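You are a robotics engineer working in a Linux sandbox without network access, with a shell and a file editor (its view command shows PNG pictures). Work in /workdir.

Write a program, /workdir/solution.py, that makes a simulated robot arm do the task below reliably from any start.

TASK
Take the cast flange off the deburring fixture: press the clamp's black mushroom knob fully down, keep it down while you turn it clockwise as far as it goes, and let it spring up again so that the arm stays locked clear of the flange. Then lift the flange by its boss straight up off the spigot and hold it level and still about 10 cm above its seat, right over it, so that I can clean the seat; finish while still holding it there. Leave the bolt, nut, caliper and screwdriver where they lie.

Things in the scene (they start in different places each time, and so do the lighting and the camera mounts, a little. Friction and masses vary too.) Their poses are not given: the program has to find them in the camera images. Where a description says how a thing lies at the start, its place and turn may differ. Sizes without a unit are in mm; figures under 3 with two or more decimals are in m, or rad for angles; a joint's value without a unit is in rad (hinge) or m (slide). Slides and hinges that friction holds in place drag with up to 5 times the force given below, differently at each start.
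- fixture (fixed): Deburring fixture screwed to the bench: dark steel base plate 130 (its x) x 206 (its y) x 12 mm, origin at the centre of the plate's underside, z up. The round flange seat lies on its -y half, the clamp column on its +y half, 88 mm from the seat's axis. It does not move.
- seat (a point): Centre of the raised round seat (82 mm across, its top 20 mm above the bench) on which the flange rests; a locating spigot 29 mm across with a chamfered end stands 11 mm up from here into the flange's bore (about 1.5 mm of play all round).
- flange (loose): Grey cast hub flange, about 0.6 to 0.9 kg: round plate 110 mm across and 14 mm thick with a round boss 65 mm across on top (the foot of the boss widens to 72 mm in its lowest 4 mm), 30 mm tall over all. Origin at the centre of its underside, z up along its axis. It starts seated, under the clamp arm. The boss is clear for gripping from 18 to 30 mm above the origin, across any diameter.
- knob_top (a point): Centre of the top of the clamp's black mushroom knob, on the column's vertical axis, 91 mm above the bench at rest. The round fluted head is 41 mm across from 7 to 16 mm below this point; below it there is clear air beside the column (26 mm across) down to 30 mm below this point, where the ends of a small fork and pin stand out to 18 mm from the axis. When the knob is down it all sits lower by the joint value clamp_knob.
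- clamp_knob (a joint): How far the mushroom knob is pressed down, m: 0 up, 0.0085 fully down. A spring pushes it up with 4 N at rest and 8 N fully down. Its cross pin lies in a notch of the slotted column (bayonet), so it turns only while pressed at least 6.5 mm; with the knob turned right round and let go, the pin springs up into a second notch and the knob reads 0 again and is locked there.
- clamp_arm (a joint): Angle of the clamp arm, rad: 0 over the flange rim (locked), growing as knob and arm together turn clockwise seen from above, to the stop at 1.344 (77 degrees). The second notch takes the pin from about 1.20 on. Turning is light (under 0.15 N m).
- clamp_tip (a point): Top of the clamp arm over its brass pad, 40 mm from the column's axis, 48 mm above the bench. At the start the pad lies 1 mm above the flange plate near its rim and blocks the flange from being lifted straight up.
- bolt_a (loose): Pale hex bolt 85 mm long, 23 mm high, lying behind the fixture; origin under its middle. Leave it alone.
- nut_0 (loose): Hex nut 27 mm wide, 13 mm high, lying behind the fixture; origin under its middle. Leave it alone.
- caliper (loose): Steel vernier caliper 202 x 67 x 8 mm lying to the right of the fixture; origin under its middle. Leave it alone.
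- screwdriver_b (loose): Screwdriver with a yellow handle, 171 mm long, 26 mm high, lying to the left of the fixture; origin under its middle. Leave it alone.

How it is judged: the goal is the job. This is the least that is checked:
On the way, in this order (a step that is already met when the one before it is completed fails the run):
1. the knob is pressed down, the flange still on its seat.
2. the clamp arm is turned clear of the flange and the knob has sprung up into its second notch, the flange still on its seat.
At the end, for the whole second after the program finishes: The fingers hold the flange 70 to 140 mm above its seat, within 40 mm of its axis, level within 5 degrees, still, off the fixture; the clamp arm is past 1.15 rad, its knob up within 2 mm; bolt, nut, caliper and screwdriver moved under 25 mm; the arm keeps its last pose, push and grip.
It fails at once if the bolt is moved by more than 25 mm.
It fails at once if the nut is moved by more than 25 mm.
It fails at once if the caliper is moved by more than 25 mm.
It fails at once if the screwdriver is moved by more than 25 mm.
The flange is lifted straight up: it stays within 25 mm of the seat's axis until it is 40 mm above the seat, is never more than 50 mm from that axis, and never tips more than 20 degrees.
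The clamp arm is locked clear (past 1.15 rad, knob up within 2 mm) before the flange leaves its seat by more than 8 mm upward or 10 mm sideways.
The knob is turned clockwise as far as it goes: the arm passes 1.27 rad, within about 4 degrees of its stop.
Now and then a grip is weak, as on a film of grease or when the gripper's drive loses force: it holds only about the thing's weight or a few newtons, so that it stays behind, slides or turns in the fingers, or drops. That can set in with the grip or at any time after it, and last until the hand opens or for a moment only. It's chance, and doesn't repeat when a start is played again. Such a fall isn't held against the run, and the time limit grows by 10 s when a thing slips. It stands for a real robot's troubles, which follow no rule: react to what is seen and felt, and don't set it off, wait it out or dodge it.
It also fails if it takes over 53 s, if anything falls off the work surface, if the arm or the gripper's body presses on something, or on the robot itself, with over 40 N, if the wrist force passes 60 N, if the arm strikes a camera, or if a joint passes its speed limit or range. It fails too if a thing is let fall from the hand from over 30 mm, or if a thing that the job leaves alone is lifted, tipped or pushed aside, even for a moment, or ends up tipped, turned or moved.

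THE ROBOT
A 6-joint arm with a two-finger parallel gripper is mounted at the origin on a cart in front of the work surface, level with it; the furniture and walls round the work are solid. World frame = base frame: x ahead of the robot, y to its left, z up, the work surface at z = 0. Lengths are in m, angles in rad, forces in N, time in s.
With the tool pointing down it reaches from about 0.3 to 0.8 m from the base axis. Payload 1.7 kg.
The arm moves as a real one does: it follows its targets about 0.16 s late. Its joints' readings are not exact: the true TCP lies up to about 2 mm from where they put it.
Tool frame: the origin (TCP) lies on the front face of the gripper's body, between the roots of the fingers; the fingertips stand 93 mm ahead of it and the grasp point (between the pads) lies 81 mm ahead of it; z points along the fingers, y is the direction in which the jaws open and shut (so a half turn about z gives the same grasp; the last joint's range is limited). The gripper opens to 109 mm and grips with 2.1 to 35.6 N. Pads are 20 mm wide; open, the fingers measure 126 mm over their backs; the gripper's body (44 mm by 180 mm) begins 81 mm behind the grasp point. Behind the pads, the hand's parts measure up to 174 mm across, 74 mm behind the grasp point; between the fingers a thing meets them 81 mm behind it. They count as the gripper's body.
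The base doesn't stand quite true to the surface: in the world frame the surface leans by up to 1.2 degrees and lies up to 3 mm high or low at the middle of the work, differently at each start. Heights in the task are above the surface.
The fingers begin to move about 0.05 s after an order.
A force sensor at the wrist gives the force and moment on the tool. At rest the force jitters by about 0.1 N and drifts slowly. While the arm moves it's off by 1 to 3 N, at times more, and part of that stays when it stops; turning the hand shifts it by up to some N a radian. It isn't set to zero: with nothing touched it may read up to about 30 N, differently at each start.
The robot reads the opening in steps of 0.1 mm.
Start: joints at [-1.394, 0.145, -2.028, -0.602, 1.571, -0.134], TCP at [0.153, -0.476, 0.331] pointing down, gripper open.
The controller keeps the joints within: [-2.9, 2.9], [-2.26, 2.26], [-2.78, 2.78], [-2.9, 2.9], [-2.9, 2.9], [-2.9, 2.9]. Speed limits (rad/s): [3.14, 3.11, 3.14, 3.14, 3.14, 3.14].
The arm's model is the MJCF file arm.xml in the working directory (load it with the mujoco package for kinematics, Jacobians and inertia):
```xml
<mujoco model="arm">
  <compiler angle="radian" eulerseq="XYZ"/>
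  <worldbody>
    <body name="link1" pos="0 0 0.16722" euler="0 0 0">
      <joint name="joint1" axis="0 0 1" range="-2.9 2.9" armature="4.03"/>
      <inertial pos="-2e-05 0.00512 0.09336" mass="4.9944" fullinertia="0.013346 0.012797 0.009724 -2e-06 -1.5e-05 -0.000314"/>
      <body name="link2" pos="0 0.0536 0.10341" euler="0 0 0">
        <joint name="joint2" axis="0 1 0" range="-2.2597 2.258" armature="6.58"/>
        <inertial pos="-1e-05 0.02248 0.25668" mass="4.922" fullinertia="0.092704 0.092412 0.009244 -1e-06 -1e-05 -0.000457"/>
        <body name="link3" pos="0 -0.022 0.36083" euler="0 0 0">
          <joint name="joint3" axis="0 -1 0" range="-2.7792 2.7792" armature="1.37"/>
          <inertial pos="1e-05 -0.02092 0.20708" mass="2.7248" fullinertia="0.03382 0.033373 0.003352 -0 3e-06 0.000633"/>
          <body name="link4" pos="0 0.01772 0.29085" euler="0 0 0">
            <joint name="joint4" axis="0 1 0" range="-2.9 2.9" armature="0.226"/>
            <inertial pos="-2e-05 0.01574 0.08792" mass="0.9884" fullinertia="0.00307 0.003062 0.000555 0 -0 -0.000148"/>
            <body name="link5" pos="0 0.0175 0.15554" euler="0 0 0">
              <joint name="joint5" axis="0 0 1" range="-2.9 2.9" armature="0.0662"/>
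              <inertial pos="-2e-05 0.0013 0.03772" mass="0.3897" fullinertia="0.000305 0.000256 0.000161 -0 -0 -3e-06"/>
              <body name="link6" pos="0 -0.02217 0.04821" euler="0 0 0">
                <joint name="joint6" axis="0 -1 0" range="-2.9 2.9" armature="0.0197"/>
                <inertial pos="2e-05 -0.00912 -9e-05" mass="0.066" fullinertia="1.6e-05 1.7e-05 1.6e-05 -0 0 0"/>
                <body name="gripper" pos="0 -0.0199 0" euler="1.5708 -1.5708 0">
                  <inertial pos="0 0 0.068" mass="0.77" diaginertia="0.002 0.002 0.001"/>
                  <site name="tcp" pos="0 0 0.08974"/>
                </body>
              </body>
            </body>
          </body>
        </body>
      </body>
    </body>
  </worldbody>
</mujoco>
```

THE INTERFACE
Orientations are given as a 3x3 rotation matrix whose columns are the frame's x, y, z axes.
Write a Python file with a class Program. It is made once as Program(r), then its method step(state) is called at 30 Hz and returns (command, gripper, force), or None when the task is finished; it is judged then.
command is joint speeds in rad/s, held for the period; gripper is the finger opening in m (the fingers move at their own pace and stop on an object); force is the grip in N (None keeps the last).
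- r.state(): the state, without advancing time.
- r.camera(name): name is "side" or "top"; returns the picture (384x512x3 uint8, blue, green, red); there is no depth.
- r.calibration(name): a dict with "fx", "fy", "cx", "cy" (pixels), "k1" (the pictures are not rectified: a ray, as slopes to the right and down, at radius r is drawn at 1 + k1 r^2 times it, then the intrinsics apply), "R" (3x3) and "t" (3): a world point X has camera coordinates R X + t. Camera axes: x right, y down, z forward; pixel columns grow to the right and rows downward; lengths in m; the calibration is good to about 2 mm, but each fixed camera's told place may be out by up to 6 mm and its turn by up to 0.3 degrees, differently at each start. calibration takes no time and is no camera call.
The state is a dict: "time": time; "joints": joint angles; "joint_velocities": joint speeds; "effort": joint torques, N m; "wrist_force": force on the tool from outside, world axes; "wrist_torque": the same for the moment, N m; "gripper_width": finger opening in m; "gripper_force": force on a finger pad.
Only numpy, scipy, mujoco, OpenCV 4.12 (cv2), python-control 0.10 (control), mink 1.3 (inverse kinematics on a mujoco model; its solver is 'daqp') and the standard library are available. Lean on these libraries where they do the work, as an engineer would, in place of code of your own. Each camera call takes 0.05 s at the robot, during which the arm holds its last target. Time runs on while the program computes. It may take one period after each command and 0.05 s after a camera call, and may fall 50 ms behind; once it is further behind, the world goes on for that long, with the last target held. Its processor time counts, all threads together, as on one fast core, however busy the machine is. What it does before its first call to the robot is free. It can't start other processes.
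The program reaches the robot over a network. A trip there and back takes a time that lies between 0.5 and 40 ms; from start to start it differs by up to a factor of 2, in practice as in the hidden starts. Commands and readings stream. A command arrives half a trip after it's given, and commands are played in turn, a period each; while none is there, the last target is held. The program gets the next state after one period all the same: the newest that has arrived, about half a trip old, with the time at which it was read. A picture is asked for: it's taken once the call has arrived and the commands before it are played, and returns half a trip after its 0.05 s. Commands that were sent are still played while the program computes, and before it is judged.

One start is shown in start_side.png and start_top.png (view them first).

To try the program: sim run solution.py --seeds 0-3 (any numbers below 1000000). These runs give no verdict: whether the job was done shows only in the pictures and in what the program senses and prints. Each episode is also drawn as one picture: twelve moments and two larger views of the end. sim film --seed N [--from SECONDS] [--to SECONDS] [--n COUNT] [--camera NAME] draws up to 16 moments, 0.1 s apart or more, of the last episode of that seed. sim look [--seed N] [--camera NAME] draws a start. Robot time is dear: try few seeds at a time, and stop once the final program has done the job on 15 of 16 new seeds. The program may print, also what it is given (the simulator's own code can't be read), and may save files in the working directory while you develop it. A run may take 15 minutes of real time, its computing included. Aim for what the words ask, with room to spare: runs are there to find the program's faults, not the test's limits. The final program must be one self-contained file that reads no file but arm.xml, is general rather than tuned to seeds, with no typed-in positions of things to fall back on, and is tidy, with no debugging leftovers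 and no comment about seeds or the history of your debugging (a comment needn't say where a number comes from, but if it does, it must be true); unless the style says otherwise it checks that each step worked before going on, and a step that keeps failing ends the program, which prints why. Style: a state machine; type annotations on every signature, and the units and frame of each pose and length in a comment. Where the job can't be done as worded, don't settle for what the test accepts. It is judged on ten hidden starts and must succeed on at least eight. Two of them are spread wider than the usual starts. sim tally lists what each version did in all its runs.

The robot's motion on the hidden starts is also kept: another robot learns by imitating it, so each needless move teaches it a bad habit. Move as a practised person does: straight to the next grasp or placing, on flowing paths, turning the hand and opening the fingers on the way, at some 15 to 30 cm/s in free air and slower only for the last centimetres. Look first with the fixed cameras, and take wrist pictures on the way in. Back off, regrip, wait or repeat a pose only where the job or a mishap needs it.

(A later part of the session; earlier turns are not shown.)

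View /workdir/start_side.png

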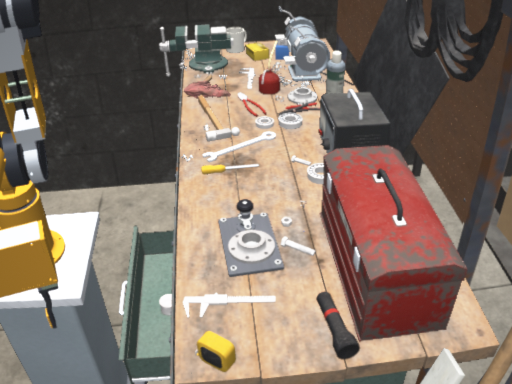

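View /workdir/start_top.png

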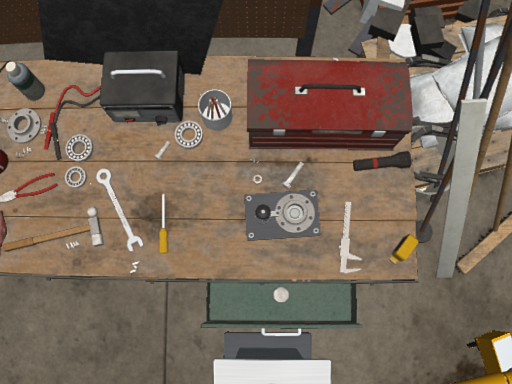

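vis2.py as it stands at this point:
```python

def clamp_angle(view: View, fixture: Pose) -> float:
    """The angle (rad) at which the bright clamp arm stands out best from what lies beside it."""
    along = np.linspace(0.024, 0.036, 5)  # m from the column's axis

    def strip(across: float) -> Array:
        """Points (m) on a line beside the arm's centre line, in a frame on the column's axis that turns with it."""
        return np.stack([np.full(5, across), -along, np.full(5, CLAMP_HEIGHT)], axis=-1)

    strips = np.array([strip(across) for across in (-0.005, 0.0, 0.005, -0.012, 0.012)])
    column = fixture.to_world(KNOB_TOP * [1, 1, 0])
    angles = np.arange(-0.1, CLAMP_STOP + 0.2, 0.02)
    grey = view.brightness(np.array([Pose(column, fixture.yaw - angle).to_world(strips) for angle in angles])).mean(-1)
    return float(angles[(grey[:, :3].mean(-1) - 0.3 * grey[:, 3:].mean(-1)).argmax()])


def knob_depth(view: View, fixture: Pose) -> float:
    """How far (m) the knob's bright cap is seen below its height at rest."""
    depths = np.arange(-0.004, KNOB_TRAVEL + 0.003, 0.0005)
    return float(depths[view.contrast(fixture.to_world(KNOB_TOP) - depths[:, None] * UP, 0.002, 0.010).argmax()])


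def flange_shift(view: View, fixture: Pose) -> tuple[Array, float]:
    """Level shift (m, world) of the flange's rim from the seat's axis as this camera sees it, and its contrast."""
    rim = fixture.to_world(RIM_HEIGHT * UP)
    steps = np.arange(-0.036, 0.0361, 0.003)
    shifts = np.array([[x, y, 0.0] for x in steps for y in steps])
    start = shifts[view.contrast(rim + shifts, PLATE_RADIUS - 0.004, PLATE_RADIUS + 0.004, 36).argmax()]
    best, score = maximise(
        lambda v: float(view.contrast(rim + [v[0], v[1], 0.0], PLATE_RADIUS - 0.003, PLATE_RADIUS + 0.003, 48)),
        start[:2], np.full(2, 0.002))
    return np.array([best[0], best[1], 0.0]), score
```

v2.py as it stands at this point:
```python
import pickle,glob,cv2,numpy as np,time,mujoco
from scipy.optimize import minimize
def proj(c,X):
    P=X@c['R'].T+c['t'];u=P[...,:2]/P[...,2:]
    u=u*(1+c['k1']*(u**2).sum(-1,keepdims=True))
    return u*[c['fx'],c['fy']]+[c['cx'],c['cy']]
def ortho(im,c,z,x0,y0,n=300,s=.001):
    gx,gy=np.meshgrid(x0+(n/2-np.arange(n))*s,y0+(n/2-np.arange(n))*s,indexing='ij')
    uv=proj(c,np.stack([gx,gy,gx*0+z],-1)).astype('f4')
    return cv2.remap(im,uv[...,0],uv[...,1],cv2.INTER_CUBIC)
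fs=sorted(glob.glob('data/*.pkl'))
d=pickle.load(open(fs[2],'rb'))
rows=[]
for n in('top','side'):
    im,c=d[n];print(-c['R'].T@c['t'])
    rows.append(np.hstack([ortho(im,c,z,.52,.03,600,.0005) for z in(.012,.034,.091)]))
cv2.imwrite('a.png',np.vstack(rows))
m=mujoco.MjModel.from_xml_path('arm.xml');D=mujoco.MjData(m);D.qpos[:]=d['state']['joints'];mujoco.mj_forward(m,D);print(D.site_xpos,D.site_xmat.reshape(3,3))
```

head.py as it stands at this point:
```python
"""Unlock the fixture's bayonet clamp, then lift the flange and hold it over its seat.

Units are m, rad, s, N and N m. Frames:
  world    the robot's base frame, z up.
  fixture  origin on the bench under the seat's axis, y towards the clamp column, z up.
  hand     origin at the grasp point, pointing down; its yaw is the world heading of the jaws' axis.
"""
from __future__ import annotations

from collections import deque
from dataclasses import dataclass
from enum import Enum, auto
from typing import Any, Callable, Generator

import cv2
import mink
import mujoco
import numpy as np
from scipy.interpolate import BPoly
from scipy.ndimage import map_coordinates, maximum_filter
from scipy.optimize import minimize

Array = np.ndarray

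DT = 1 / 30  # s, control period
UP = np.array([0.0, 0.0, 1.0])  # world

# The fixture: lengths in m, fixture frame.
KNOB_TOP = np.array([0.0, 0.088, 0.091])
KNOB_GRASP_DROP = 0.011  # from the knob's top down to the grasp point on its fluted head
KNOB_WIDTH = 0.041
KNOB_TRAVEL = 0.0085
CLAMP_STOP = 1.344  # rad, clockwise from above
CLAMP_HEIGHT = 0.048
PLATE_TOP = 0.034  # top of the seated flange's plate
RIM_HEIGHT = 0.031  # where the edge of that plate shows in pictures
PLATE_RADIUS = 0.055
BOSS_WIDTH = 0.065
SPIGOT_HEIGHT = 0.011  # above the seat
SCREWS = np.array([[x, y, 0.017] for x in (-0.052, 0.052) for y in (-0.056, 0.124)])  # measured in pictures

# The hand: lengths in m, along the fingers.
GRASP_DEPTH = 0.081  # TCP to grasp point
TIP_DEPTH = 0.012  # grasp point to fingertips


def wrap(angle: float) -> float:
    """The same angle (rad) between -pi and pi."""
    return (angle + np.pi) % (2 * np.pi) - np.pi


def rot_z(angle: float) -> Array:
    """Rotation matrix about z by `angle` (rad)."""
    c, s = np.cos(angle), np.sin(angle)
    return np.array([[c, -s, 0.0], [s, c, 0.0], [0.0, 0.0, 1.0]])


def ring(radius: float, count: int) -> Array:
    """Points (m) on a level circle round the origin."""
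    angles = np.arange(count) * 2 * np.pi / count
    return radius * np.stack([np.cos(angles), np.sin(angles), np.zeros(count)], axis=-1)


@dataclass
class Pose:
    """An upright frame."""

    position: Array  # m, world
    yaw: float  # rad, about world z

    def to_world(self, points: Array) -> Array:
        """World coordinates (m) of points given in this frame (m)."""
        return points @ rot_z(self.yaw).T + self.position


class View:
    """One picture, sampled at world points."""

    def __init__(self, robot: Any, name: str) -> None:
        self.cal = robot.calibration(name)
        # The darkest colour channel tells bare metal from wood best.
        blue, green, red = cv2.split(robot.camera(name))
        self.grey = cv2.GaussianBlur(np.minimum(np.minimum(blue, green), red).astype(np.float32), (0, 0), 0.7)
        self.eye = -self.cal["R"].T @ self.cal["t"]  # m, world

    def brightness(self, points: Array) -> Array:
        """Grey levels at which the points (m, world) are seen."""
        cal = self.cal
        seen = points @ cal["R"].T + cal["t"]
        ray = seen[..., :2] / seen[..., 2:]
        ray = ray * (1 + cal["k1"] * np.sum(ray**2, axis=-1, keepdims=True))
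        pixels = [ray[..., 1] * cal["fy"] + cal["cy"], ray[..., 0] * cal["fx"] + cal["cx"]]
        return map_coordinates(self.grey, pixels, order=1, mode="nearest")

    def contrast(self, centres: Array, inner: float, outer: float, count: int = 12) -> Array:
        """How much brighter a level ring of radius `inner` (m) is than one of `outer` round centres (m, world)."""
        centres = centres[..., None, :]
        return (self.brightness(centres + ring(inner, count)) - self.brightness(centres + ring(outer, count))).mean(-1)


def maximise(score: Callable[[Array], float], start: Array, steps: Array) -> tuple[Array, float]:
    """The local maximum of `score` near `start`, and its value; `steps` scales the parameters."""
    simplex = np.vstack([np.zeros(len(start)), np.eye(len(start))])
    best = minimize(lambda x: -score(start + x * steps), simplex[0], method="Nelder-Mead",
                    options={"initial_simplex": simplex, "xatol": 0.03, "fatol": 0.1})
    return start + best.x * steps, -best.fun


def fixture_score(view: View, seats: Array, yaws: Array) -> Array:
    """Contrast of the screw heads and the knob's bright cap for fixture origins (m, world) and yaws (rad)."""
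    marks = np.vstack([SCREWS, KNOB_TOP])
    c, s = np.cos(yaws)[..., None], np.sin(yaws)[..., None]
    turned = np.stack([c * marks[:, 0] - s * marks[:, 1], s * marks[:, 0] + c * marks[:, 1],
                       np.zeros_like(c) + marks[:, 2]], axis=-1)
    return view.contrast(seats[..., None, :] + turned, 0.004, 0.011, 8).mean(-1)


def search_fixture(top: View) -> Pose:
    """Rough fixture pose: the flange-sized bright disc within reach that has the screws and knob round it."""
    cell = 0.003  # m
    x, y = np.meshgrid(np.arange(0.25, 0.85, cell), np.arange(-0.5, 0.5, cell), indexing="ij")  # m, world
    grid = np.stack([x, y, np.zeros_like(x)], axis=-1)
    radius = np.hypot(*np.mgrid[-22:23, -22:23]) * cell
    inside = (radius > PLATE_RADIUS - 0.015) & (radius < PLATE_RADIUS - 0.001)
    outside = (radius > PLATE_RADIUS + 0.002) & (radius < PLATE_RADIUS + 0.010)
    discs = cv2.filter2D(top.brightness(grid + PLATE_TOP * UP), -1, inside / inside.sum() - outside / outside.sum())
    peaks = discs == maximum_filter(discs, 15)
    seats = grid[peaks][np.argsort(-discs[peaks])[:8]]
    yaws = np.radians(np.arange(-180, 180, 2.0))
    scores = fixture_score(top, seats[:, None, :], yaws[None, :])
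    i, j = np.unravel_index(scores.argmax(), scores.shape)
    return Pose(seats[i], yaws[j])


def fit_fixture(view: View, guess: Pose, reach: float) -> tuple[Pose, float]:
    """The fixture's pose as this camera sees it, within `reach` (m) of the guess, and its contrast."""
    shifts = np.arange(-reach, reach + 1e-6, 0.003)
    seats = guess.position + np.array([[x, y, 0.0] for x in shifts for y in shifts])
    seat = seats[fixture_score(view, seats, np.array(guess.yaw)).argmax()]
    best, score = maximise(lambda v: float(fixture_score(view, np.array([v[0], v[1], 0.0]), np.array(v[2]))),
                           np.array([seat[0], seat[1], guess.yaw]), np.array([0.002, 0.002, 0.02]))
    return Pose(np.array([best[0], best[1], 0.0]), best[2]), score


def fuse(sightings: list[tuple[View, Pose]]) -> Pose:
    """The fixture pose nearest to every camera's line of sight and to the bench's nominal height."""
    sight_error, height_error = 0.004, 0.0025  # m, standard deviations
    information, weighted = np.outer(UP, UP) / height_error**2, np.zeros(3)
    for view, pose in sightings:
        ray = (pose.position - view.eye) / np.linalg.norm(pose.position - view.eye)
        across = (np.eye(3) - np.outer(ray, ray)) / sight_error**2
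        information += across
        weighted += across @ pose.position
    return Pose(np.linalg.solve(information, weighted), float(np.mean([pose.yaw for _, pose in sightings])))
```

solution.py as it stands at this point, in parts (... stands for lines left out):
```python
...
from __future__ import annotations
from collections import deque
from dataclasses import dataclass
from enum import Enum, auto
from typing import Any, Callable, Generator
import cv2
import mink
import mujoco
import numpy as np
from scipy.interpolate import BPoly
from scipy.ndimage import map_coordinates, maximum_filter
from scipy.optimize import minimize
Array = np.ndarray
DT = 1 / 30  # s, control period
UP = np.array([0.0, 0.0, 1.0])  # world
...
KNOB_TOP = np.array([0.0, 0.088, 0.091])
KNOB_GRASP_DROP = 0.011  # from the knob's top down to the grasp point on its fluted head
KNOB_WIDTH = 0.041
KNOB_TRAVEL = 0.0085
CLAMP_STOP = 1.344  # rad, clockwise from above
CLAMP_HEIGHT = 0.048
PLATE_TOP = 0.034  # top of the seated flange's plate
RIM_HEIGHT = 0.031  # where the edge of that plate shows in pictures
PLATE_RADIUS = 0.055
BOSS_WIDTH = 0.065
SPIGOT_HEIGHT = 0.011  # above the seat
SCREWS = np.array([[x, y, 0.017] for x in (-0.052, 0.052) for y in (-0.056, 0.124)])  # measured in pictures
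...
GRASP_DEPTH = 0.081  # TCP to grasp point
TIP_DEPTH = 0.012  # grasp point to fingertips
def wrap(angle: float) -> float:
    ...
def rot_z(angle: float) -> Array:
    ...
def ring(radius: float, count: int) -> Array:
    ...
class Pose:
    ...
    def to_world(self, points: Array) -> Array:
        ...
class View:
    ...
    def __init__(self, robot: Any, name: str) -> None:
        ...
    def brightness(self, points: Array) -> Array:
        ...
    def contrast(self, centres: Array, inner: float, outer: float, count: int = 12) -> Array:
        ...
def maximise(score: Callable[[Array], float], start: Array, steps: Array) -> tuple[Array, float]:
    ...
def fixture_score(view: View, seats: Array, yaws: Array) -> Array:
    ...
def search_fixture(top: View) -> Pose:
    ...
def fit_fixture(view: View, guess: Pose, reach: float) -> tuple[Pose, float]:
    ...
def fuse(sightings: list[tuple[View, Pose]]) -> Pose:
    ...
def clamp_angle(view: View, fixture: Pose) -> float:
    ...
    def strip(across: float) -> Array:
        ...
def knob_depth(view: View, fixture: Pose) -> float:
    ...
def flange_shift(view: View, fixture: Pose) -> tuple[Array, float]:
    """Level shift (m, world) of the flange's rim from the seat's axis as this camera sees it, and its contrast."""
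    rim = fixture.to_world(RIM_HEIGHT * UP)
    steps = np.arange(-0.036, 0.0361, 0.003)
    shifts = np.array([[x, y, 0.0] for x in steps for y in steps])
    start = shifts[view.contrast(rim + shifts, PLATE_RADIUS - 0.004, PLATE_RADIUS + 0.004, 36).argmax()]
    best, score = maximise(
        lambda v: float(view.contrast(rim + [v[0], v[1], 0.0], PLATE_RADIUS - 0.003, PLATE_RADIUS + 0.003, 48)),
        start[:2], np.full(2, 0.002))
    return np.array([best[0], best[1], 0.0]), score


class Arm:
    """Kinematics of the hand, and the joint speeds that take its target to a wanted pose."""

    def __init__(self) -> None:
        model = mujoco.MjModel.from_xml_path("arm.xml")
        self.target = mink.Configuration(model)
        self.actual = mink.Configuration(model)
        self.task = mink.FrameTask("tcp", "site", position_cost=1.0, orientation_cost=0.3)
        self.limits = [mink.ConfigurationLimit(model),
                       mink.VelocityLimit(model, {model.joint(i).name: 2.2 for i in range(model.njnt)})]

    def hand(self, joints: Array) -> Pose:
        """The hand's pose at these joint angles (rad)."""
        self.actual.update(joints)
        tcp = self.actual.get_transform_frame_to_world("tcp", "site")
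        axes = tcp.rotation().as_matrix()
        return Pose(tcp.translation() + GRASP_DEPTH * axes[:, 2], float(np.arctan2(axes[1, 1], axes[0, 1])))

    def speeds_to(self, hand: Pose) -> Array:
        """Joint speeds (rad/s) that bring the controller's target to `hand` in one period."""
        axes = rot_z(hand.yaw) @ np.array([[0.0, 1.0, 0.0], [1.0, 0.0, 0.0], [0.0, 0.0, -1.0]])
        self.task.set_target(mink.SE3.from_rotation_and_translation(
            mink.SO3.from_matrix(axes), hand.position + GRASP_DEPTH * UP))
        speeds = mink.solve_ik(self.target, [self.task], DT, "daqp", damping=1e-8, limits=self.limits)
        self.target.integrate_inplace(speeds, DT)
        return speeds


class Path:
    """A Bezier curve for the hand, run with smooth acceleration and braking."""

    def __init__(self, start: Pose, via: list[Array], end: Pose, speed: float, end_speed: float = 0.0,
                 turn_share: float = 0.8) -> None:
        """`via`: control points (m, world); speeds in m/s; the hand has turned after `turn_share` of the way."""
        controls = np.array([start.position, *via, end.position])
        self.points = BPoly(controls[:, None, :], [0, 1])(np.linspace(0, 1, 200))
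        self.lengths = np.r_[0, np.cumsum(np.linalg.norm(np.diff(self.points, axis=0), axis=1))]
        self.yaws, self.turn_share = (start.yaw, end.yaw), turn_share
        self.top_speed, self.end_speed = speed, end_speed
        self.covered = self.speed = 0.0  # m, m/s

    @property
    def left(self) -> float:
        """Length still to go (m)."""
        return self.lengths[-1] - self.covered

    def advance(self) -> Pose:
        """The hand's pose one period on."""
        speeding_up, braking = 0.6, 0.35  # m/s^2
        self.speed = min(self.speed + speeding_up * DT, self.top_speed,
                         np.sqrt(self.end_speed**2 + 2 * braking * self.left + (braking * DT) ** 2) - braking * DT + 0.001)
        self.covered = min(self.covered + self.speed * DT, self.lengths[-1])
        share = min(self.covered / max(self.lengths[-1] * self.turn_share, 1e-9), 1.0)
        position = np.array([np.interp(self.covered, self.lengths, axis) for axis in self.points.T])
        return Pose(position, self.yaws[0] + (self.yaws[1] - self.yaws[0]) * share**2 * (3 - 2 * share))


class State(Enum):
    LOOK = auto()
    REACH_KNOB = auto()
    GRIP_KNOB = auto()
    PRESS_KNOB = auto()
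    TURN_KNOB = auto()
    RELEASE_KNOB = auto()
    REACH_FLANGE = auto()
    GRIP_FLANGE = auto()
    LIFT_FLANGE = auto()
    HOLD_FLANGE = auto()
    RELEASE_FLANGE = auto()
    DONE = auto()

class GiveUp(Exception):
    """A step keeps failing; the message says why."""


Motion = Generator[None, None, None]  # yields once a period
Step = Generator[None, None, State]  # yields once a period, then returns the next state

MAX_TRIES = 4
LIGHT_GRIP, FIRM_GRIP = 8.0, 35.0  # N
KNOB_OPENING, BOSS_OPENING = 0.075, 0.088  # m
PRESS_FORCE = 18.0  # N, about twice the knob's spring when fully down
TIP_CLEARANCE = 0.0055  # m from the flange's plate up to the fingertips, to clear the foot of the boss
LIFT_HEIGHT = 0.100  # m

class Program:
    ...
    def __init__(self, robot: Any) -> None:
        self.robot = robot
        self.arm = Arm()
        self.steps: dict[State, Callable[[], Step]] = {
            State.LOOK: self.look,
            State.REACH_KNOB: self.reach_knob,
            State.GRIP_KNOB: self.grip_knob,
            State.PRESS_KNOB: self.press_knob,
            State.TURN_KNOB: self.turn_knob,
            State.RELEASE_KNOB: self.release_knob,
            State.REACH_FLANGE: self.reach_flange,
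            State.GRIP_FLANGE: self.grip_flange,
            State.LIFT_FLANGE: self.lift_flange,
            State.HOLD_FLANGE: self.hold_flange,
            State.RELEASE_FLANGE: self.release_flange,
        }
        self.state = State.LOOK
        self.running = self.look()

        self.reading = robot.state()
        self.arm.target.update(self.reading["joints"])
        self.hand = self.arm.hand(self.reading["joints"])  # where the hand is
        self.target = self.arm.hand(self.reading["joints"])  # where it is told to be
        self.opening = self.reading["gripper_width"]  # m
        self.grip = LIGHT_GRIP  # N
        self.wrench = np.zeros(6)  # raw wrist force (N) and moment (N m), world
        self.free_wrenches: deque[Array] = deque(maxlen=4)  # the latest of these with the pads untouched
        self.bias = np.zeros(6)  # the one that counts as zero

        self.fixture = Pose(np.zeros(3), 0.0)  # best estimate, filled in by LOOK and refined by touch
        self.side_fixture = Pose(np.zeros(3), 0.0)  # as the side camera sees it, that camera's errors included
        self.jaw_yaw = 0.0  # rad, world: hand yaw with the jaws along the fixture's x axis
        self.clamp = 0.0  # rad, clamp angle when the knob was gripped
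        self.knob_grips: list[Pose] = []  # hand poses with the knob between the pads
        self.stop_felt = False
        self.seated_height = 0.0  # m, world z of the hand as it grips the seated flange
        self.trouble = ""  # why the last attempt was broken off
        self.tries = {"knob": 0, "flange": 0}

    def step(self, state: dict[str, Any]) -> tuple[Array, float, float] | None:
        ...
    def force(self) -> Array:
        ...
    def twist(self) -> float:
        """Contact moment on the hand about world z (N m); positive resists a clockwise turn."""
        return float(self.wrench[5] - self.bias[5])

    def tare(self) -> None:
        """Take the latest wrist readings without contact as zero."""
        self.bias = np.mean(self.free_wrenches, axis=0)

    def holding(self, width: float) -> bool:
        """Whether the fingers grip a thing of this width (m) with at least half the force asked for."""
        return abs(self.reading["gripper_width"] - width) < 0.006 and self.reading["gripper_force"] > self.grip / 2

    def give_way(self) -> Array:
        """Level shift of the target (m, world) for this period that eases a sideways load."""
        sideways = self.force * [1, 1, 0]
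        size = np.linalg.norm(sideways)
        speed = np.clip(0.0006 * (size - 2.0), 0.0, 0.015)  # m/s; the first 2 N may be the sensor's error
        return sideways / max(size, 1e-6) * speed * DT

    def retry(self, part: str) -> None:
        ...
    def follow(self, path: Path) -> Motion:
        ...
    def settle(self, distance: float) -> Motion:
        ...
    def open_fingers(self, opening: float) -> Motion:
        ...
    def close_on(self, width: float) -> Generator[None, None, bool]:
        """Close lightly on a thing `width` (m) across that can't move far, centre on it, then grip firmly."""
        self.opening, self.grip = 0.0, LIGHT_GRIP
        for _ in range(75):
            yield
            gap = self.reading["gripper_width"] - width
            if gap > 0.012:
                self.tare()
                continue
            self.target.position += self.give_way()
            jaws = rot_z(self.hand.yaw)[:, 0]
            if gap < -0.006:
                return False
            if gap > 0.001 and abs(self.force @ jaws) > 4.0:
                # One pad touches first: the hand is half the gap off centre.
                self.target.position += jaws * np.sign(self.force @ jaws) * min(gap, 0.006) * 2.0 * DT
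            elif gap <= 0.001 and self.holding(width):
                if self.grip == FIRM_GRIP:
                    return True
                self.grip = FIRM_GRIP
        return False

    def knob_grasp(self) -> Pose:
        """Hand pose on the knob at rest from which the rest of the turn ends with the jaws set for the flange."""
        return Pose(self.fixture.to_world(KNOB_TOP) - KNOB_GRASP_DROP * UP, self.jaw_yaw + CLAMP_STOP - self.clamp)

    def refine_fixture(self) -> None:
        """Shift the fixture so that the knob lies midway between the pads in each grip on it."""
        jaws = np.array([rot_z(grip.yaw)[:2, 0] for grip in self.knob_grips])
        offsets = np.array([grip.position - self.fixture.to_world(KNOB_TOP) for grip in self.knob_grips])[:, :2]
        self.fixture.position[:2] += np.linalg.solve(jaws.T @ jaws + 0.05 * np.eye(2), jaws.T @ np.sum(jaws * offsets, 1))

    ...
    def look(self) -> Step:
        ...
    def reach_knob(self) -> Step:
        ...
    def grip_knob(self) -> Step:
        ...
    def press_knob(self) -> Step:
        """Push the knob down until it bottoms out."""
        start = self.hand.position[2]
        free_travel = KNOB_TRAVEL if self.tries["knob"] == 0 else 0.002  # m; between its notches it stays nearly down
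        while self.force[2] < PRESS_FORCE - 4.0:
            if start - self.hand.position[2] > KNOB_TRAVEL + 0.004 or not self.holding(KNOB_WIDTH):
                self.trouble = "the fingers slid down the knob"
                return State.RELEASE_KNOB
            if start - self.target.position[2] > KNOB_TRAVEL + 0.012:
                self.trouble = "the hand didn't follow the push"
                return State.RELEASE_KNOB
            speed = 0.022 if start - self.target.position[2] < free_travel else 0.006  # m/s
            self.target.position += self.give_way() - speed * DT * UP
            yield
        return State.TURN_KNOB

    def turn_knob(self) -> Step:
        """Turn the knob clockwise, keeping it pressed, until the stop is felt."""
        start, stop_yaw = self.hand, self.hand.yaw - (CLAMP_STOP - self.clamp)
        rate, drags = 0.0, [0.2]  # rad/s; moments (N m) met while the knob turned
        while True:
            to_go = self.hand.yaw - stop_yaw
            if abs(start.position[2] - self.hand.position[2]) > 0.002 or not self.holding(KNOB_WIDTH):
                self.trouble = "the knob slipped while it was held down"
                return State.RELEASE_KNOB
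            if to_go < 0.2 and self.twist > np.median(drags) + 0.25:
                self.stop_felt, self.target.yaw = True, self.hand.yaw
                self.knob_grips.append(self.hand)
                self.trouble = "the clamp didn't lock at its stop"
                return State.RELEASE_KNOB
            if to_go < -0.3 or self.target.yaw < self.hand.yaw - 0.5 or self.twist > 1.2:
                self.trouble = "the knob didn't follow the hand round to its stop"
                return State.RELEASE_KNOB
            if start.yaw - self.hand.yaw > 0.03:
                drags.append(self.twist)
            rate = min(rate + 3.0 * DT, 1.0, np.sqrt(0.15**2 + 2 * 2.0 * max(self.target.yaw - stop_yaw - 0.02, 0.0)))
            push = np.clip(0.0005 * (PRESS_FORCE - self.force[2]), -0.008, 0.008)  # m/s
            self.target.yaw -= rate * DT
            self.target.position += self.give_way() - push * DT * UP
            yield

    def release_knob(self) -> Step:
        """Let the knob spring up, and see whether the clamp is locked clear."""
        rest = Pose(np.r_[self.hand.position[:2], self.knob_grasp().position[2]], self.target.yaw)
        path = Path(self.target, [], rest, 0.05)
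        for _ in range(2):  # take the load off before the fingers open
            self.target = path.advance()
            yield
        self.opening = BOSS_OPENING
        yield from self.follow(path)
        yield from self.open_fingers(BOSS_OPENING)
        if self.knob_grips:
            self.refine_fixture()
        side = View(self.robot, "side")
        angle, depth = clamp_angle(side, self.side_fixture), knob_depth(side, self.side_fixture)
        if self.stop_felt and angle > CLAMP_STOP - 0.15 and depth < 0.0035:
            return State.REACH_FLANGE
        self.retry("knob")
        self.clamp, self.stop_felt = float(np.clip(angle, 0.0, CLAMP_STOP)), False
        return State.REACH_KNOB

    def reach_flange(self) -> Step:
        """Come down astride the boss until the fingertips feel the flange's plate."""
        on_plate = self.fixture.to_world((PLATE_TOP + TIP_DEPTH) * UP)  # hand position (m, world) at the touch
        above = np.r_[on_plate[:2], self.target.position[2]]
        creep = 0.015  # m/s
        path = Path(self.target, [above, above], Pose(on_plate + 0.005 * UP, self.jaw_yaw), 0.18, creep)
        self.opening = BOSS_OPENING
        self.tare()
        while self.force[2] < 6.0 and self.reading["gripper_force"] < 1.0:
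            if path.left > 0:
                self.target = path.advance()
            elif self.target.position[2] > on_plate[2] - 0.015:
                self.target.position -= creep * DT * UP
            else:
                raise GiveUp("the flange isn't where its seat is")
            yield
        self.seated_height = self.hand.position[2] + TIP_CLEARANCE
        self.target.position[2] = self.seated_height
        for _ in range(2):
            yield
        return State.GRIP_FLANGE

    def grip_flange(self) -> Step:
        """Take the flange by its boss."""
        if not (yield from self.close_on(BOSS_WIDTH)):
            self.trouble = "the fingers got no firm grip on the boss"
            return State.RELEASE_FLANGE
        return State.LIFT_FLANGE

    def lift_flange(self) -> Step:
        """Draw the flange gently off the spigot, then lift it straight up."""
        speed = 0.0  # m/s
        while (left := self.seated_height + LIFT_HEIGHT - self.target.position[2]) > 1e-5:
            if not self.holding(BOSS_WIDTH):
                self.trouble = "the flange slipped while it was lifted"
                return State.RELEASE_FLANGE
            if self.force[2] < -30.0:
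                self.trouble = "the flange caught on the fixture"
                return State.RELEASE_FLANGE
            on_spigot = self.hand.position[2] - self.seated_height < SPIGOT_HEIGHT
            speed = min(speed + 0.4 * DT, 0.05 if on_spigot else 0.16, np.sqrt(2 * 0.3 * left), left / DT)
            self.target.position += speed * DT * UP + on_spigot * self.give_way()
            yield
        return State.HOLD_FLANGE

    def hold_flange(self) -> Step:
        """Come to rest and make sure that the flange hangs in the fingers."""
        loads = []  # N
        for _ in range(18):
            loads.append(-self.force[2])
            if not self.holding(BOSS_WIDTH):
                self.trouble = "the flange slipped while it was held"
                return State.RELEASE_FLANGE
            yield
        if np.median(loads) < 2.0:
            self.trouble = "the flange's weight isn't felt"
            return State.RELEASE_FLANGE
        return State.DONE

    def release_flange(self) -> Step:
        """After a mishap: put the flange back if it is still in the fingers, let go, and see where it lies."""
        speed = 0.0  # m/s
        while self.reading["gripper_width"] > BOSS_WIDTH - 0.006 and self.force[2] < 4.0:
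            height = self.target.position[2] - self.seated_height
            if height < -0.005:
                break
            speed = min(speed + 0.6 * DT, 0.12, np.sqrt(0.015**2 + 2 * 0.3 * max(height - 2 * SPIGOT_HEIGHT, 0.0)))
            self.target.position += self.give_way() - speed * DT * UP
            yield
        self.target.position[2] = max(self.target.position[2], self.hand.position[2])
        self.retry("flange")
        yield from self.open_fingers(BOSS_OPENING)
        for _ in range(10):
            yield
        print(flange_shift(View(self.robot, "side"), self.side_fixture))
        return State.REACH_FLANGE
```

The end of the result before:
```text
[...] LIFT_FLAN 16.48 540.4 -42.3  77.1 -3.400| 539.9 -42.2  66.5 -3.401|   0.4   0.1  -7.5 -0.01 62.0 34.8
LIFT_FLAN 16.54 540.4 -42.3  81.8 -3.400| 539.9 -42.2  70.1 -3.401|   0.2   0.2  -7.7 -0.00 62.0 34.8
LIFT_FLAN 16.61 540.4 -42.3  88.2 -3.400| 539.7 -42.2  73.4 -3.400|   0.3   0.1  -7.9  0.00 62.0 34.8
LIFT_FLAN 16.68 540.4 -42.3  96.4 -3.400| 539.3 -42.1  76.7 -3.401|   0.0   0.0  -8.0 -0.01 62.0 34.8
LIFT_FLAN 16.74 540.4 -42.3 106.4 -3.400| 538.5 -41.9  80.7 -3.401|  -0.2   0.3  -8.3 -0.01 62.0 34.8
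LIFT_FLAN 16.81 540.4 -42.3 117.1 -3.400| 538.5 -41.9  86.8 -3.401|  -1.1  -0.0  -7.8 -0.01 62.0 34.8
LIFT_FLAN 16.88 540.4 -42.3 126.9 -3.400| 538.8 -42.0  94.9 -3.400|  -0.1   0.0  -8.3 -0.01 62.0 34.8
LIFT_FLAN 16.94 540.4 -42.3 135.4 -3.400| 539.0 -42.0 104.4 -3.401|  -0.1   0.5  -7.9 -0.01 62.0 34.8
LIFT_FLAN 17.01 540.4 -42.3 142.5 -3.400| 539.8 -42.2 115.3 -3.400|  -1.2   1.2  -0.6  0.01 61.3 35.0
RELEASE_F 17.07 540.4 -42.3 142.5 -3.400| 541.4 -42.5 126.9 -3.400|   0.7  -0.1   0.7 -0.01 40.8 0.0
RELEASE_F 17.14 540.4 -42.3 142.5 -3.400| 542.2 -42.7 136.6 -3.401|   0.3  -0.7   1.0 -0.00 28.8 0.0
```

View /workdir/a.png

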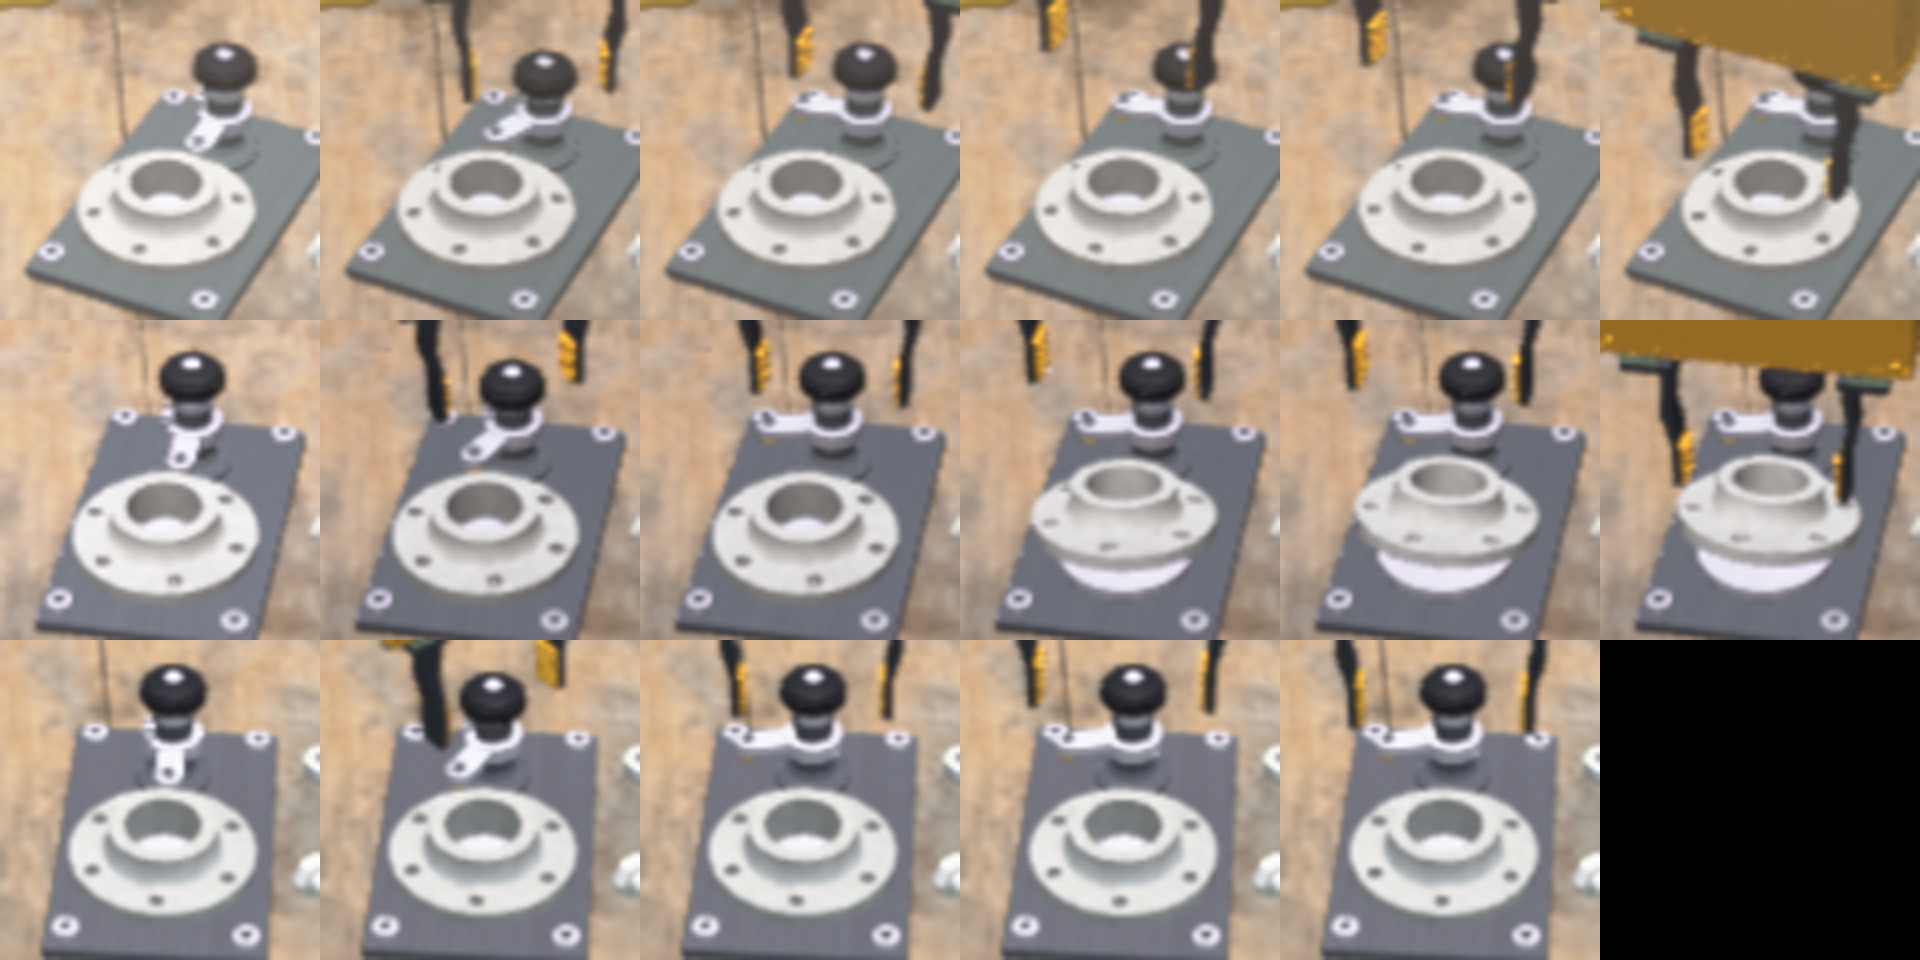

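```bash
cd /workdir; python - <<'E'
v=open('vis2.py').read()
v=v[:v.index('def flange_shift')]+'''def flange_point(fixture: Pose, shift: Array, lean: Array, points: Array) -> Array:
    """World coordinates (m) of points (m, flange frame) of a flange that rests on the rim of the seat.

    `shift` (m) is its level offset from the seat's axis and `lean` (rad) points to its low side; both world x, y.
    """
    tilt = np.linalg.norm(lean)
    origin = fixture.position + [*shift, SEAT_HEIGHT + SEAT_RADIUS * tilt - shift @ lean]
    return origin + Rotation.from_rotvec([-lean[1], lean[0], 0.0]).apply(points)


def fit_flange(view: View, fixture: Pose) -> tuple[Array, Array, float]:
    """Shift (m), lean (rad) and contrast of the flange: on its seat, or propped up by the spigot."""
    rim = (RIM_HEIGHT - SEAT_HEIGHT) * UP
    boss_top = (BOSS_TOP - SEAT_HEIGHT) * UP
    bright = np.vstack([ring(PLATE_RADIUS - 0.0035, 48) + rim, ring(BORE_RADIUS + 0.004, 16) + boss_top])
    dark = np.vstack([ring(PLATE_RADIUS + 0.0035, 48) + rim, ring(BORE_RADIUS - 0.004, 16) + boss_top])
    probes = np.vstack([bright, dark])

    def score(lie: Array) -> float:
        """Mean contrast of the edges; the root makes many faint edges count for more than a few strong ones."""
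        grey = view.brightness(flange_point(fixture, lie[:2], lie[2:], probes))
        steps = grey[:len(bright)] - grey[len(bright):]
        return float(np.mean(steps / np.sqrt(np.abs(steps) + 10.0))) * 10.0

    propped = SPIGOT_HEIGHT / (SEAT_RADIUS + 0.012)  # rad
    lies = [np.zeros(4)] + [np.r_[shift * way, propped * way]
                            for shift in (0.003, 0.007, 0.011, 0.015, 0.020) for way in ring(1.0, 24)[:, :2]]
    fits = [maximise(score, lie, np.array([0.002, 0.002, 0.03, 0.03])) for lie in sorted(lies, key=score)[-3:]]
    best, contrast = max(fits, key=lambda fit: fit[1])
    return best[:2], best[2:], contrast

'''
open('vis2.py','w').write(v)
h=open('head.py').read()
h=h.replace("from scipy.optimize import minimize\n","from scipy.optimize import minimize\nfrom scipy.spatial.transform import Rotation\n")
h=h.replace("BOSS_WIDTH = 0.065\n","BOSS_WIDTH = 0.065\nBOSS_TOP = 0.050\nBORE_RADIUS = 0.0225  # at the top of the boss, measured in pictures\nSEAT_HEIGHT = 0.020\nSEAT_RADIUS = 0.041\n")
open('head.py','w').write(h)
E
cat > v6.py <<'E'
exec(open('head.py').read()+open('vis2.py').read())
import pickle,glob,sys,time
class R:
    def __init__(s,im,c):s.im,s.c=im,c
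    def camera(s,n):return s.im
    def calibration(s,n):return s.c
for f in sys.argv[1:]:
    L,P,sf,F=pickle.load(open(f,'rb'));print(f)
    for n,im,c in P[1:]:
        t=time.process_time();a,b,s=fit_flange(View(R(im,c),''),Pose(**sf));print((a*1e3).round(1),np.degrees(b).round(1),round(s),round(time.process_time()-t,3))
E
python v6.py logs/1799223744.03.pkl logs/1799223732.12.pkl logs/1799223723.88.pkl
python - <<'E'
import pickle,glob,numpy as np,cv2
exec(open('/workdir/v2.py').read().split("fs=sorted")[0])
d=pickle.load(open(sorted(glob.glob('/workdir/data/*'))[2],'rb'))
cv2.imwrite('/workdir/a.png',np.vstack([np.hstack([ortho(*d[n],z,.7,0,500,.002) for z in(0,.13,.17)]) for n in('top','side')]))
E
```

View /workdir/a.png

```text
logs/1799223744.03.pkl
[-0.6 -0.4] [ 1.1 -0.7] 72 0.052
[-0.5  0.2] [ 0.9 -0.6] 73 0.058
[-0.3  0.5] [ 0.6 -0.7] 73 0.05
[-1.7  1.2] [ 0.7 -0.7] 73 0.06
[0.5 1.3] [ 0.8 -0.5] 73 0.049
[ 2.4 -0.4] [ 1.2 -0.7] 67 0.048
logs/1799223732.12.pkl
[-0.3 -2.1] [-0.1 -1.7] 80 0.057
[-0.3 -1.7] [ 0.  -1.5] 79 0.055
[-0.3 -1.7] [ 0.  -1.5] 79 0.054
[-0.3 14. ] [1.2 6.6] 60 0.073
[ 0.9 16.2] [5.  6.4] 59 0.056
[ 1.7 11.9] [ 6. 10.] 52 0.047
logs/1799223723.88.pkl
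[-0.7 -1.8] [ 1.1 -0.6] 78 0.054
[-0.6 -1.5] [ 0.8 -1.1] 79 0.054
[-0.7 -1.5] [ 0.9 -1.2] 79 0.053
[-0.4 -2. ] [ 1.1 -0.8] 79 0.047
[-0.2 -2. ] [ 1.1 -0.9] 79 0.047
```

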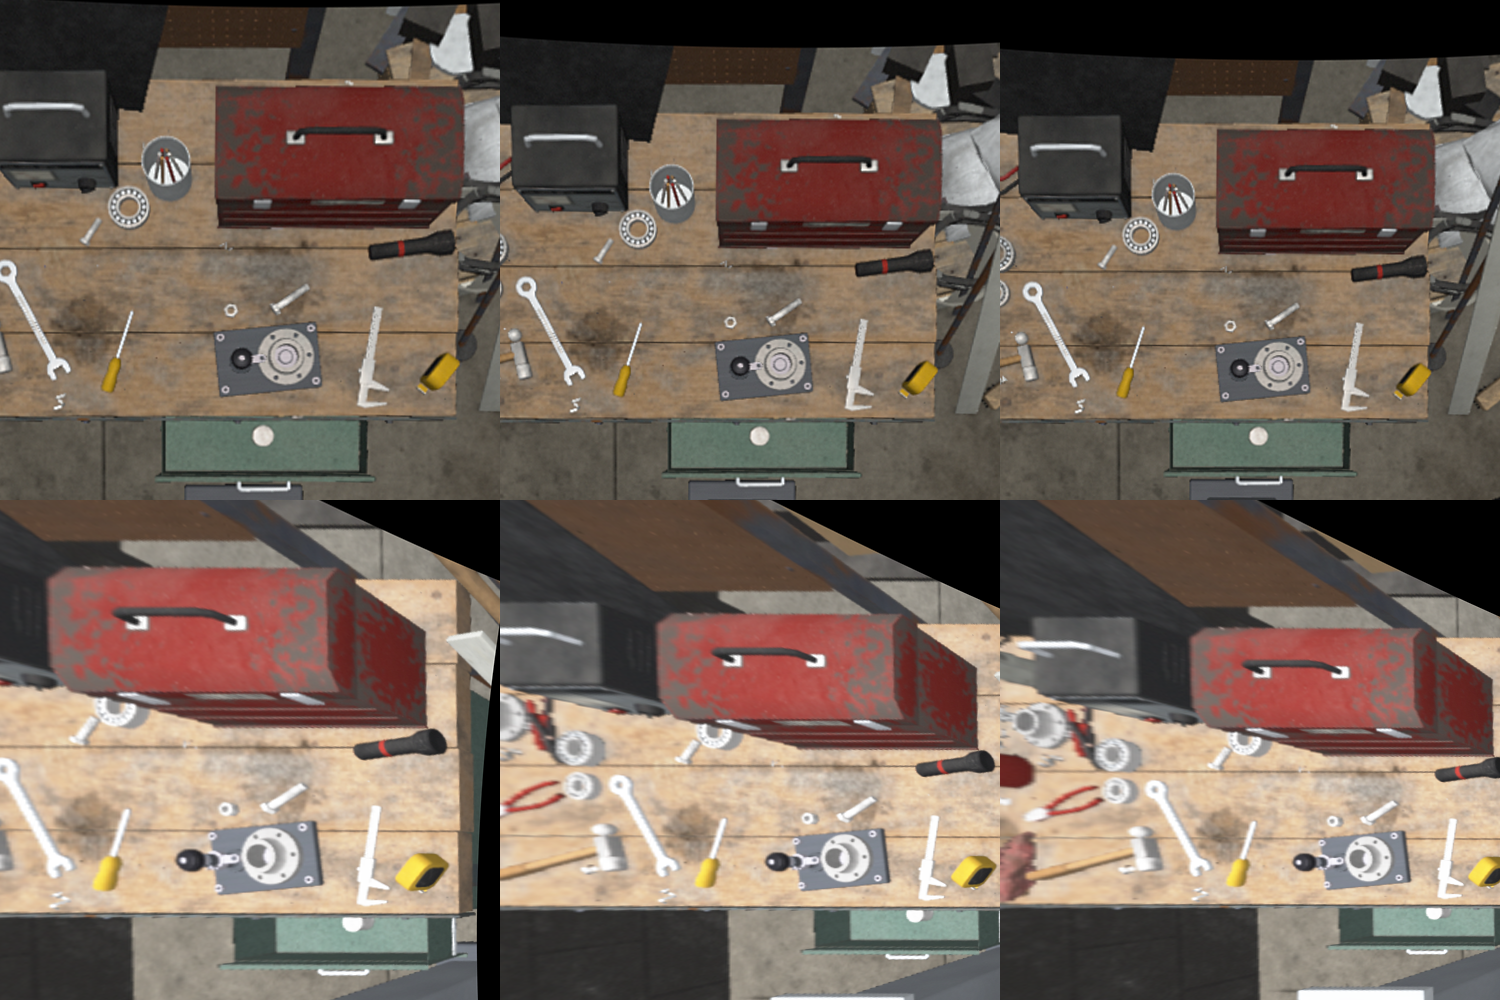

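```bash
cd /workdir; python - <<'E'
v=open('vis2.py').read()
v=v[:v.index('def flange_point')]+'''@dataclass
class Lie:
    """How the flange rests: flat on its seat, or with one side propped up by the spigot."""

    shift: Array  # m, world x and y, from the seat's axis
    downhill: float | None  # rad, world heading of the low side; None if it lies flat

    def to_world(self, fixture: Pose, points: Array) -> Array:
        """World coordinates (m) of points (m) given from the centre of the flange's underside."""
        origin = fixture.position + [*self.shift, SEAT_HEIGHT]
        if self.downhill is None:
            return origin + points
        down, across = rot_z(self.downhill).T[:2]
        rise = (SEAT_RADIUS - self.shift @ down[:2]) * PROPPED_TILT  # the low side rests on the seat's rim
        return origin + rise * UP + Rotation.from_rotvec(PROPPED_TILT * across).apply(points)


def fit_flange(view: View, fixture: Pose) -> tuple[Lie, float]:
    """The lie of the flange that best explains the edges of its rim and bore, and their contrast."""
    rim, mouth = (RIM_HEIGHT - SEAT_HEIGHT) * UP, (BOSS_TOP - SEAT_HEIGHT) * UP
    probes = np.vstack([ring(PLATE_RADIUS - 0.0035, 48) + rim, ring(BORE_RADIUS + 0.004, 24) + mouth,  # bright
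                        ring(PLATE_RADIUS + 0.0035, 48) + rim, ring(BORE_RADIUS - 0.004, 24) + mouth])  # dark

    def lie(v: Array) -> Lie:
        """The lie with shift v[:2] (m) and, if there is one, downhill heading v[2] (rad)."""
        return Lie(v[:2], v[2] if len(v) > 2 else None)

    def score(v: Array) -> float:
        """Mean contrast; the root makes many faint edges count for more than a few strong ones."""
        bright, dark = view.brightness(lie(v).to_world(fixture, probes)).reshape(2, -1)
        return 10.0 * float(np.mean((bright - dark) / np.sqrt(np.abs(bright - dark) + 10.0)))

    propped = [np.array([shift * np.cos(heading), shift * np.sin(heading), heading])
               for shift in np.arange(0.003, 0.022, 0.004) for heading in np.radians(np.arange(0, 360, 15))]
    starts = [np.zeros(2), *sorted(propped, key=score)[-2:]]
    fits = [maximise(score, start, np.array([0.002, 0.002, 0.2])[:len(start)]) for start in starts]
    best, contrast = max(fits, key=lambda fit: fit[1])
    return lie(best), contrast

'''
open('vis2.py','w').write(v)
h=open('head.py').read()
h=h.replace("SCREWS =","PROPPED_TILT = 0.21  # rad, of a flange that rests on the spigot's top and the seat's rim\nSCREWS =")
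open('head.py','w').write(h)

p=open('prog.py').read()
def rep(a,b):
    global p
    assert p.count(a)==1,a
    p=p.replace(a,b)
def between(a,b,new):
    global p
    i=p.index(a);j=p.index(b,i) if b else len(p);p=p[:i]+new+p[j:]
rep("    RELEASE_FLANGE = auto()\n","    RELEASE_FLANGE = auto()\n    RESEAT_FLANGE = auto()\n")
rep("self.release_flange,\n","self.release_flange,\n            State.RESEAT_FLANGE: self.reseat_flange,\n")
rep("MAX_TRIES = 4","MAX_TRIES = 6")
rep("        self.knob_grips:","        self.knob_depth = 0.0  # m, how far down it stood then\n        self.knob_grips:")
rep("        self.seated_height = 0.0  # m, world z of the hand as it grips the seated flange\n","""        self.lie = Lie(np.zeros(2), None)
        self.grip_height = 0.0  # m, world z of the hand as it takes the flange
        self.held_width = 0.0  # m, finger opening as the grip took hold
""")
p=p.replace("self.seated_height","self.grip_height")
between("    def holding","    def give_way",'''    def holding(self) -> bool:
        """Whether the grip keeps its force and the fingers stand as they did when it took hold."""
        return (self.reading["gripper_force"] > 0.75 * FIRM_GRIP
                and abs(self.reading["gripper_width"] - self.held_width) < 0.002)

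''')
p=p.replace("self.holding(KNOB_WIDTH)","self.holding()").replace("self.holding(BOSS_WIDTH)","self.holding()")
between("        for _ in range(75):","    def knob_grasp",'''        for _ in range(90):
            yield
            gap = self.reading["gripper_width"] - width
            if self.reading["gripper_force"] < 0.1 and gap > 0.012:
                self.tare()
                continue
            jaws = rot_z(self.hand.yaw)[:, 0]
            load = self.force @ jaws
            self.target.position += self.give_way()
            if gap < 0.001 and abs(load) < 10.0:
                break
            if gap > 0.0 and abs(load) > 4.0:  # one pad touches first: the hand is half the gap off centre
                self.target.position += jaws * np.sign(load) * min(gap, 0.006) * 2.0 * DT
        else:
            return False
        self.grip = FIRM_GRIP
        for _ in range(10):
            self.held_width = self.reading["gripper_width"]
            self.target.position += self.give_way()
            yield
            if self.holding() and abs(self.reading["gripper_width"] - self.held_width) < 0.0003:
                return self.held_width > width - 0.006
        return False

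''')
between('        """Hand pose on the knob at rest','    def refine','''        """Hand pose on the knob from which the rest of the turn ends with the jaws set for the flange."""
        position = self.fixture.to_world(KNOB_TOP) - (KNOB_GRASP_DROP + self.knob_depth) * UP
        return Pose(position, self.jaw_yaw + CLAMP_STOP - self.clamp)

''')
between("        free_travel =","        while self.force[2] < PRESS","        travel = KNOB_TRAVEL - self.knob_depth\n")
rep("self.hand.position[2] > KNOB_TRAVEL + 0.004","self.hand.position[2] > travel + 0.004")
rep("self.target.position[2] > KNOB_TRAVEL + 0.012","self.target.position[2] > travel + 0.012")
rep("< free_travel else","< travel else")
rep("np.median(drags) + 0.25","np.median(drags[-20:]) + 0.28")
rep("rest = Pose(np.r_[self.hand.position[:2], self.knob_grasp().position[2]], self.target.yaw)","height = self.knob_grasp().position[2] + self.knob_depth\n        rest = Pose(np.r_[self.hand.position[:2], height], self.target.yaw)")
rep("""self.stop_felt = float(np.clip(angle, 0.0, CLAMP_STOP)), False
""","""self.stop_felt = float(np.clip(angle, 0.0, CLAMP_STOP)), False
        # Early in the turn a finger may hide the knob's cap, so go by the angle there.
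        between_notches = depth > 0.0035 if angle > 1.0 else angle > 0.1
        self.knob_depth = NOTCH_DEPTH if between_notches else 0.0
""")
between("        on_plate =","        self.opening = BOSS_OPENING\n        self.tare()",'''        plate = self.lie.to_world(self.fixture, (PLATE_TOP - SEAT_HEIGHT) * UP)
        boss = self.lie.to_world(self.fixture, (BOSS_TOP - SEAT_HEIGHT - 0.005) * UP)
        on_plate = np.r_[boss[:2], plate[2] + TIP_DEPTH]  # hand position (m, world) expected at the touch
        yaw = self.jaw_yaw
        if self.lie.downhill is not None:  # both fingertips meet a tilted plate only along its level diameter
            yaw += wrap(2 * (self.lie.downhill + np.pi / 2 - yaw)) / 2
        above = np.r_[on_plate[:2], self.target.position[2]]
        creep = 0.015  # m/s
        path = Path(self.target, [above, above], Pose(on_plate + 0.005 * UP, yaw), 0.18, creep)
''')
rep("        return State.LIFT_FLANGE\n","        return State.LIFT_FLANGE if self.lie.downhill is None else State.RESEAT_FLANGE\n")
between("        for _ in range(10):\n            yield\n        print(",None,'''        self.lie, contrast = fit_flange(View(self.robot, "side"), self.side_fixture)
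        if contrast < 25:
            raise GiveUp("the flange is no longer on the fixture's seat or spigot")
        return State.REACH_FLANGE
''')
open('prog.py','w').write(p)
E
sed -i 's/^KNOB_TRAVEL = 0.0085/&\nNOTCH_DEPTH = 0.0065  # the knob stays this far down between its notches/' head.py
sed -i 's/a,b,s=fit_flange(View(R(im,c),.*/a,s=fit_flange(View(R(im,c),""),Pose(**sf));print((a.shift*1e3).round(1),a.downhill and round(np.degrees(a.downhill)),round(s),round(time.process_time()-t,3))/' v6.py
python v6.py logs/1799223744.03.pkl logs/1799223732.12.pkl logs/1799223723.88.pkl
```

```text
logs/1799223744.03.pkl
[-0.   0.8] None 71 0.042
[0.  0.9] None 72 0.037
[0. 1.] None 72 0.042
[-1.5  2.3] None 72 0.035
[0.8 2.2] None 73 0.033
[2.8 0.9] None 67 0.041
logs/1799223732.12.pkl
[-0.2 -0.6] None 78 0.041
[-0.2 -0.6] None 77 0.034
[-0.2 -0.6] None 77 0.034
[-0.5  4.8] 82 55 0.028
[0.1 9.7] 61 55 0.03
[ 1.6 11.7] 59 52 0.03
logs/1799223723.88.pkl
[-0.3 -0.6] None 76 0.033
[-0.3 -0.5] None 76 0.037
[-0.3 -0.5] None 77 0.035
[-0.1 -1.1] None 77 0.038
[ 0.3 -0.8] None 77 0.039
```

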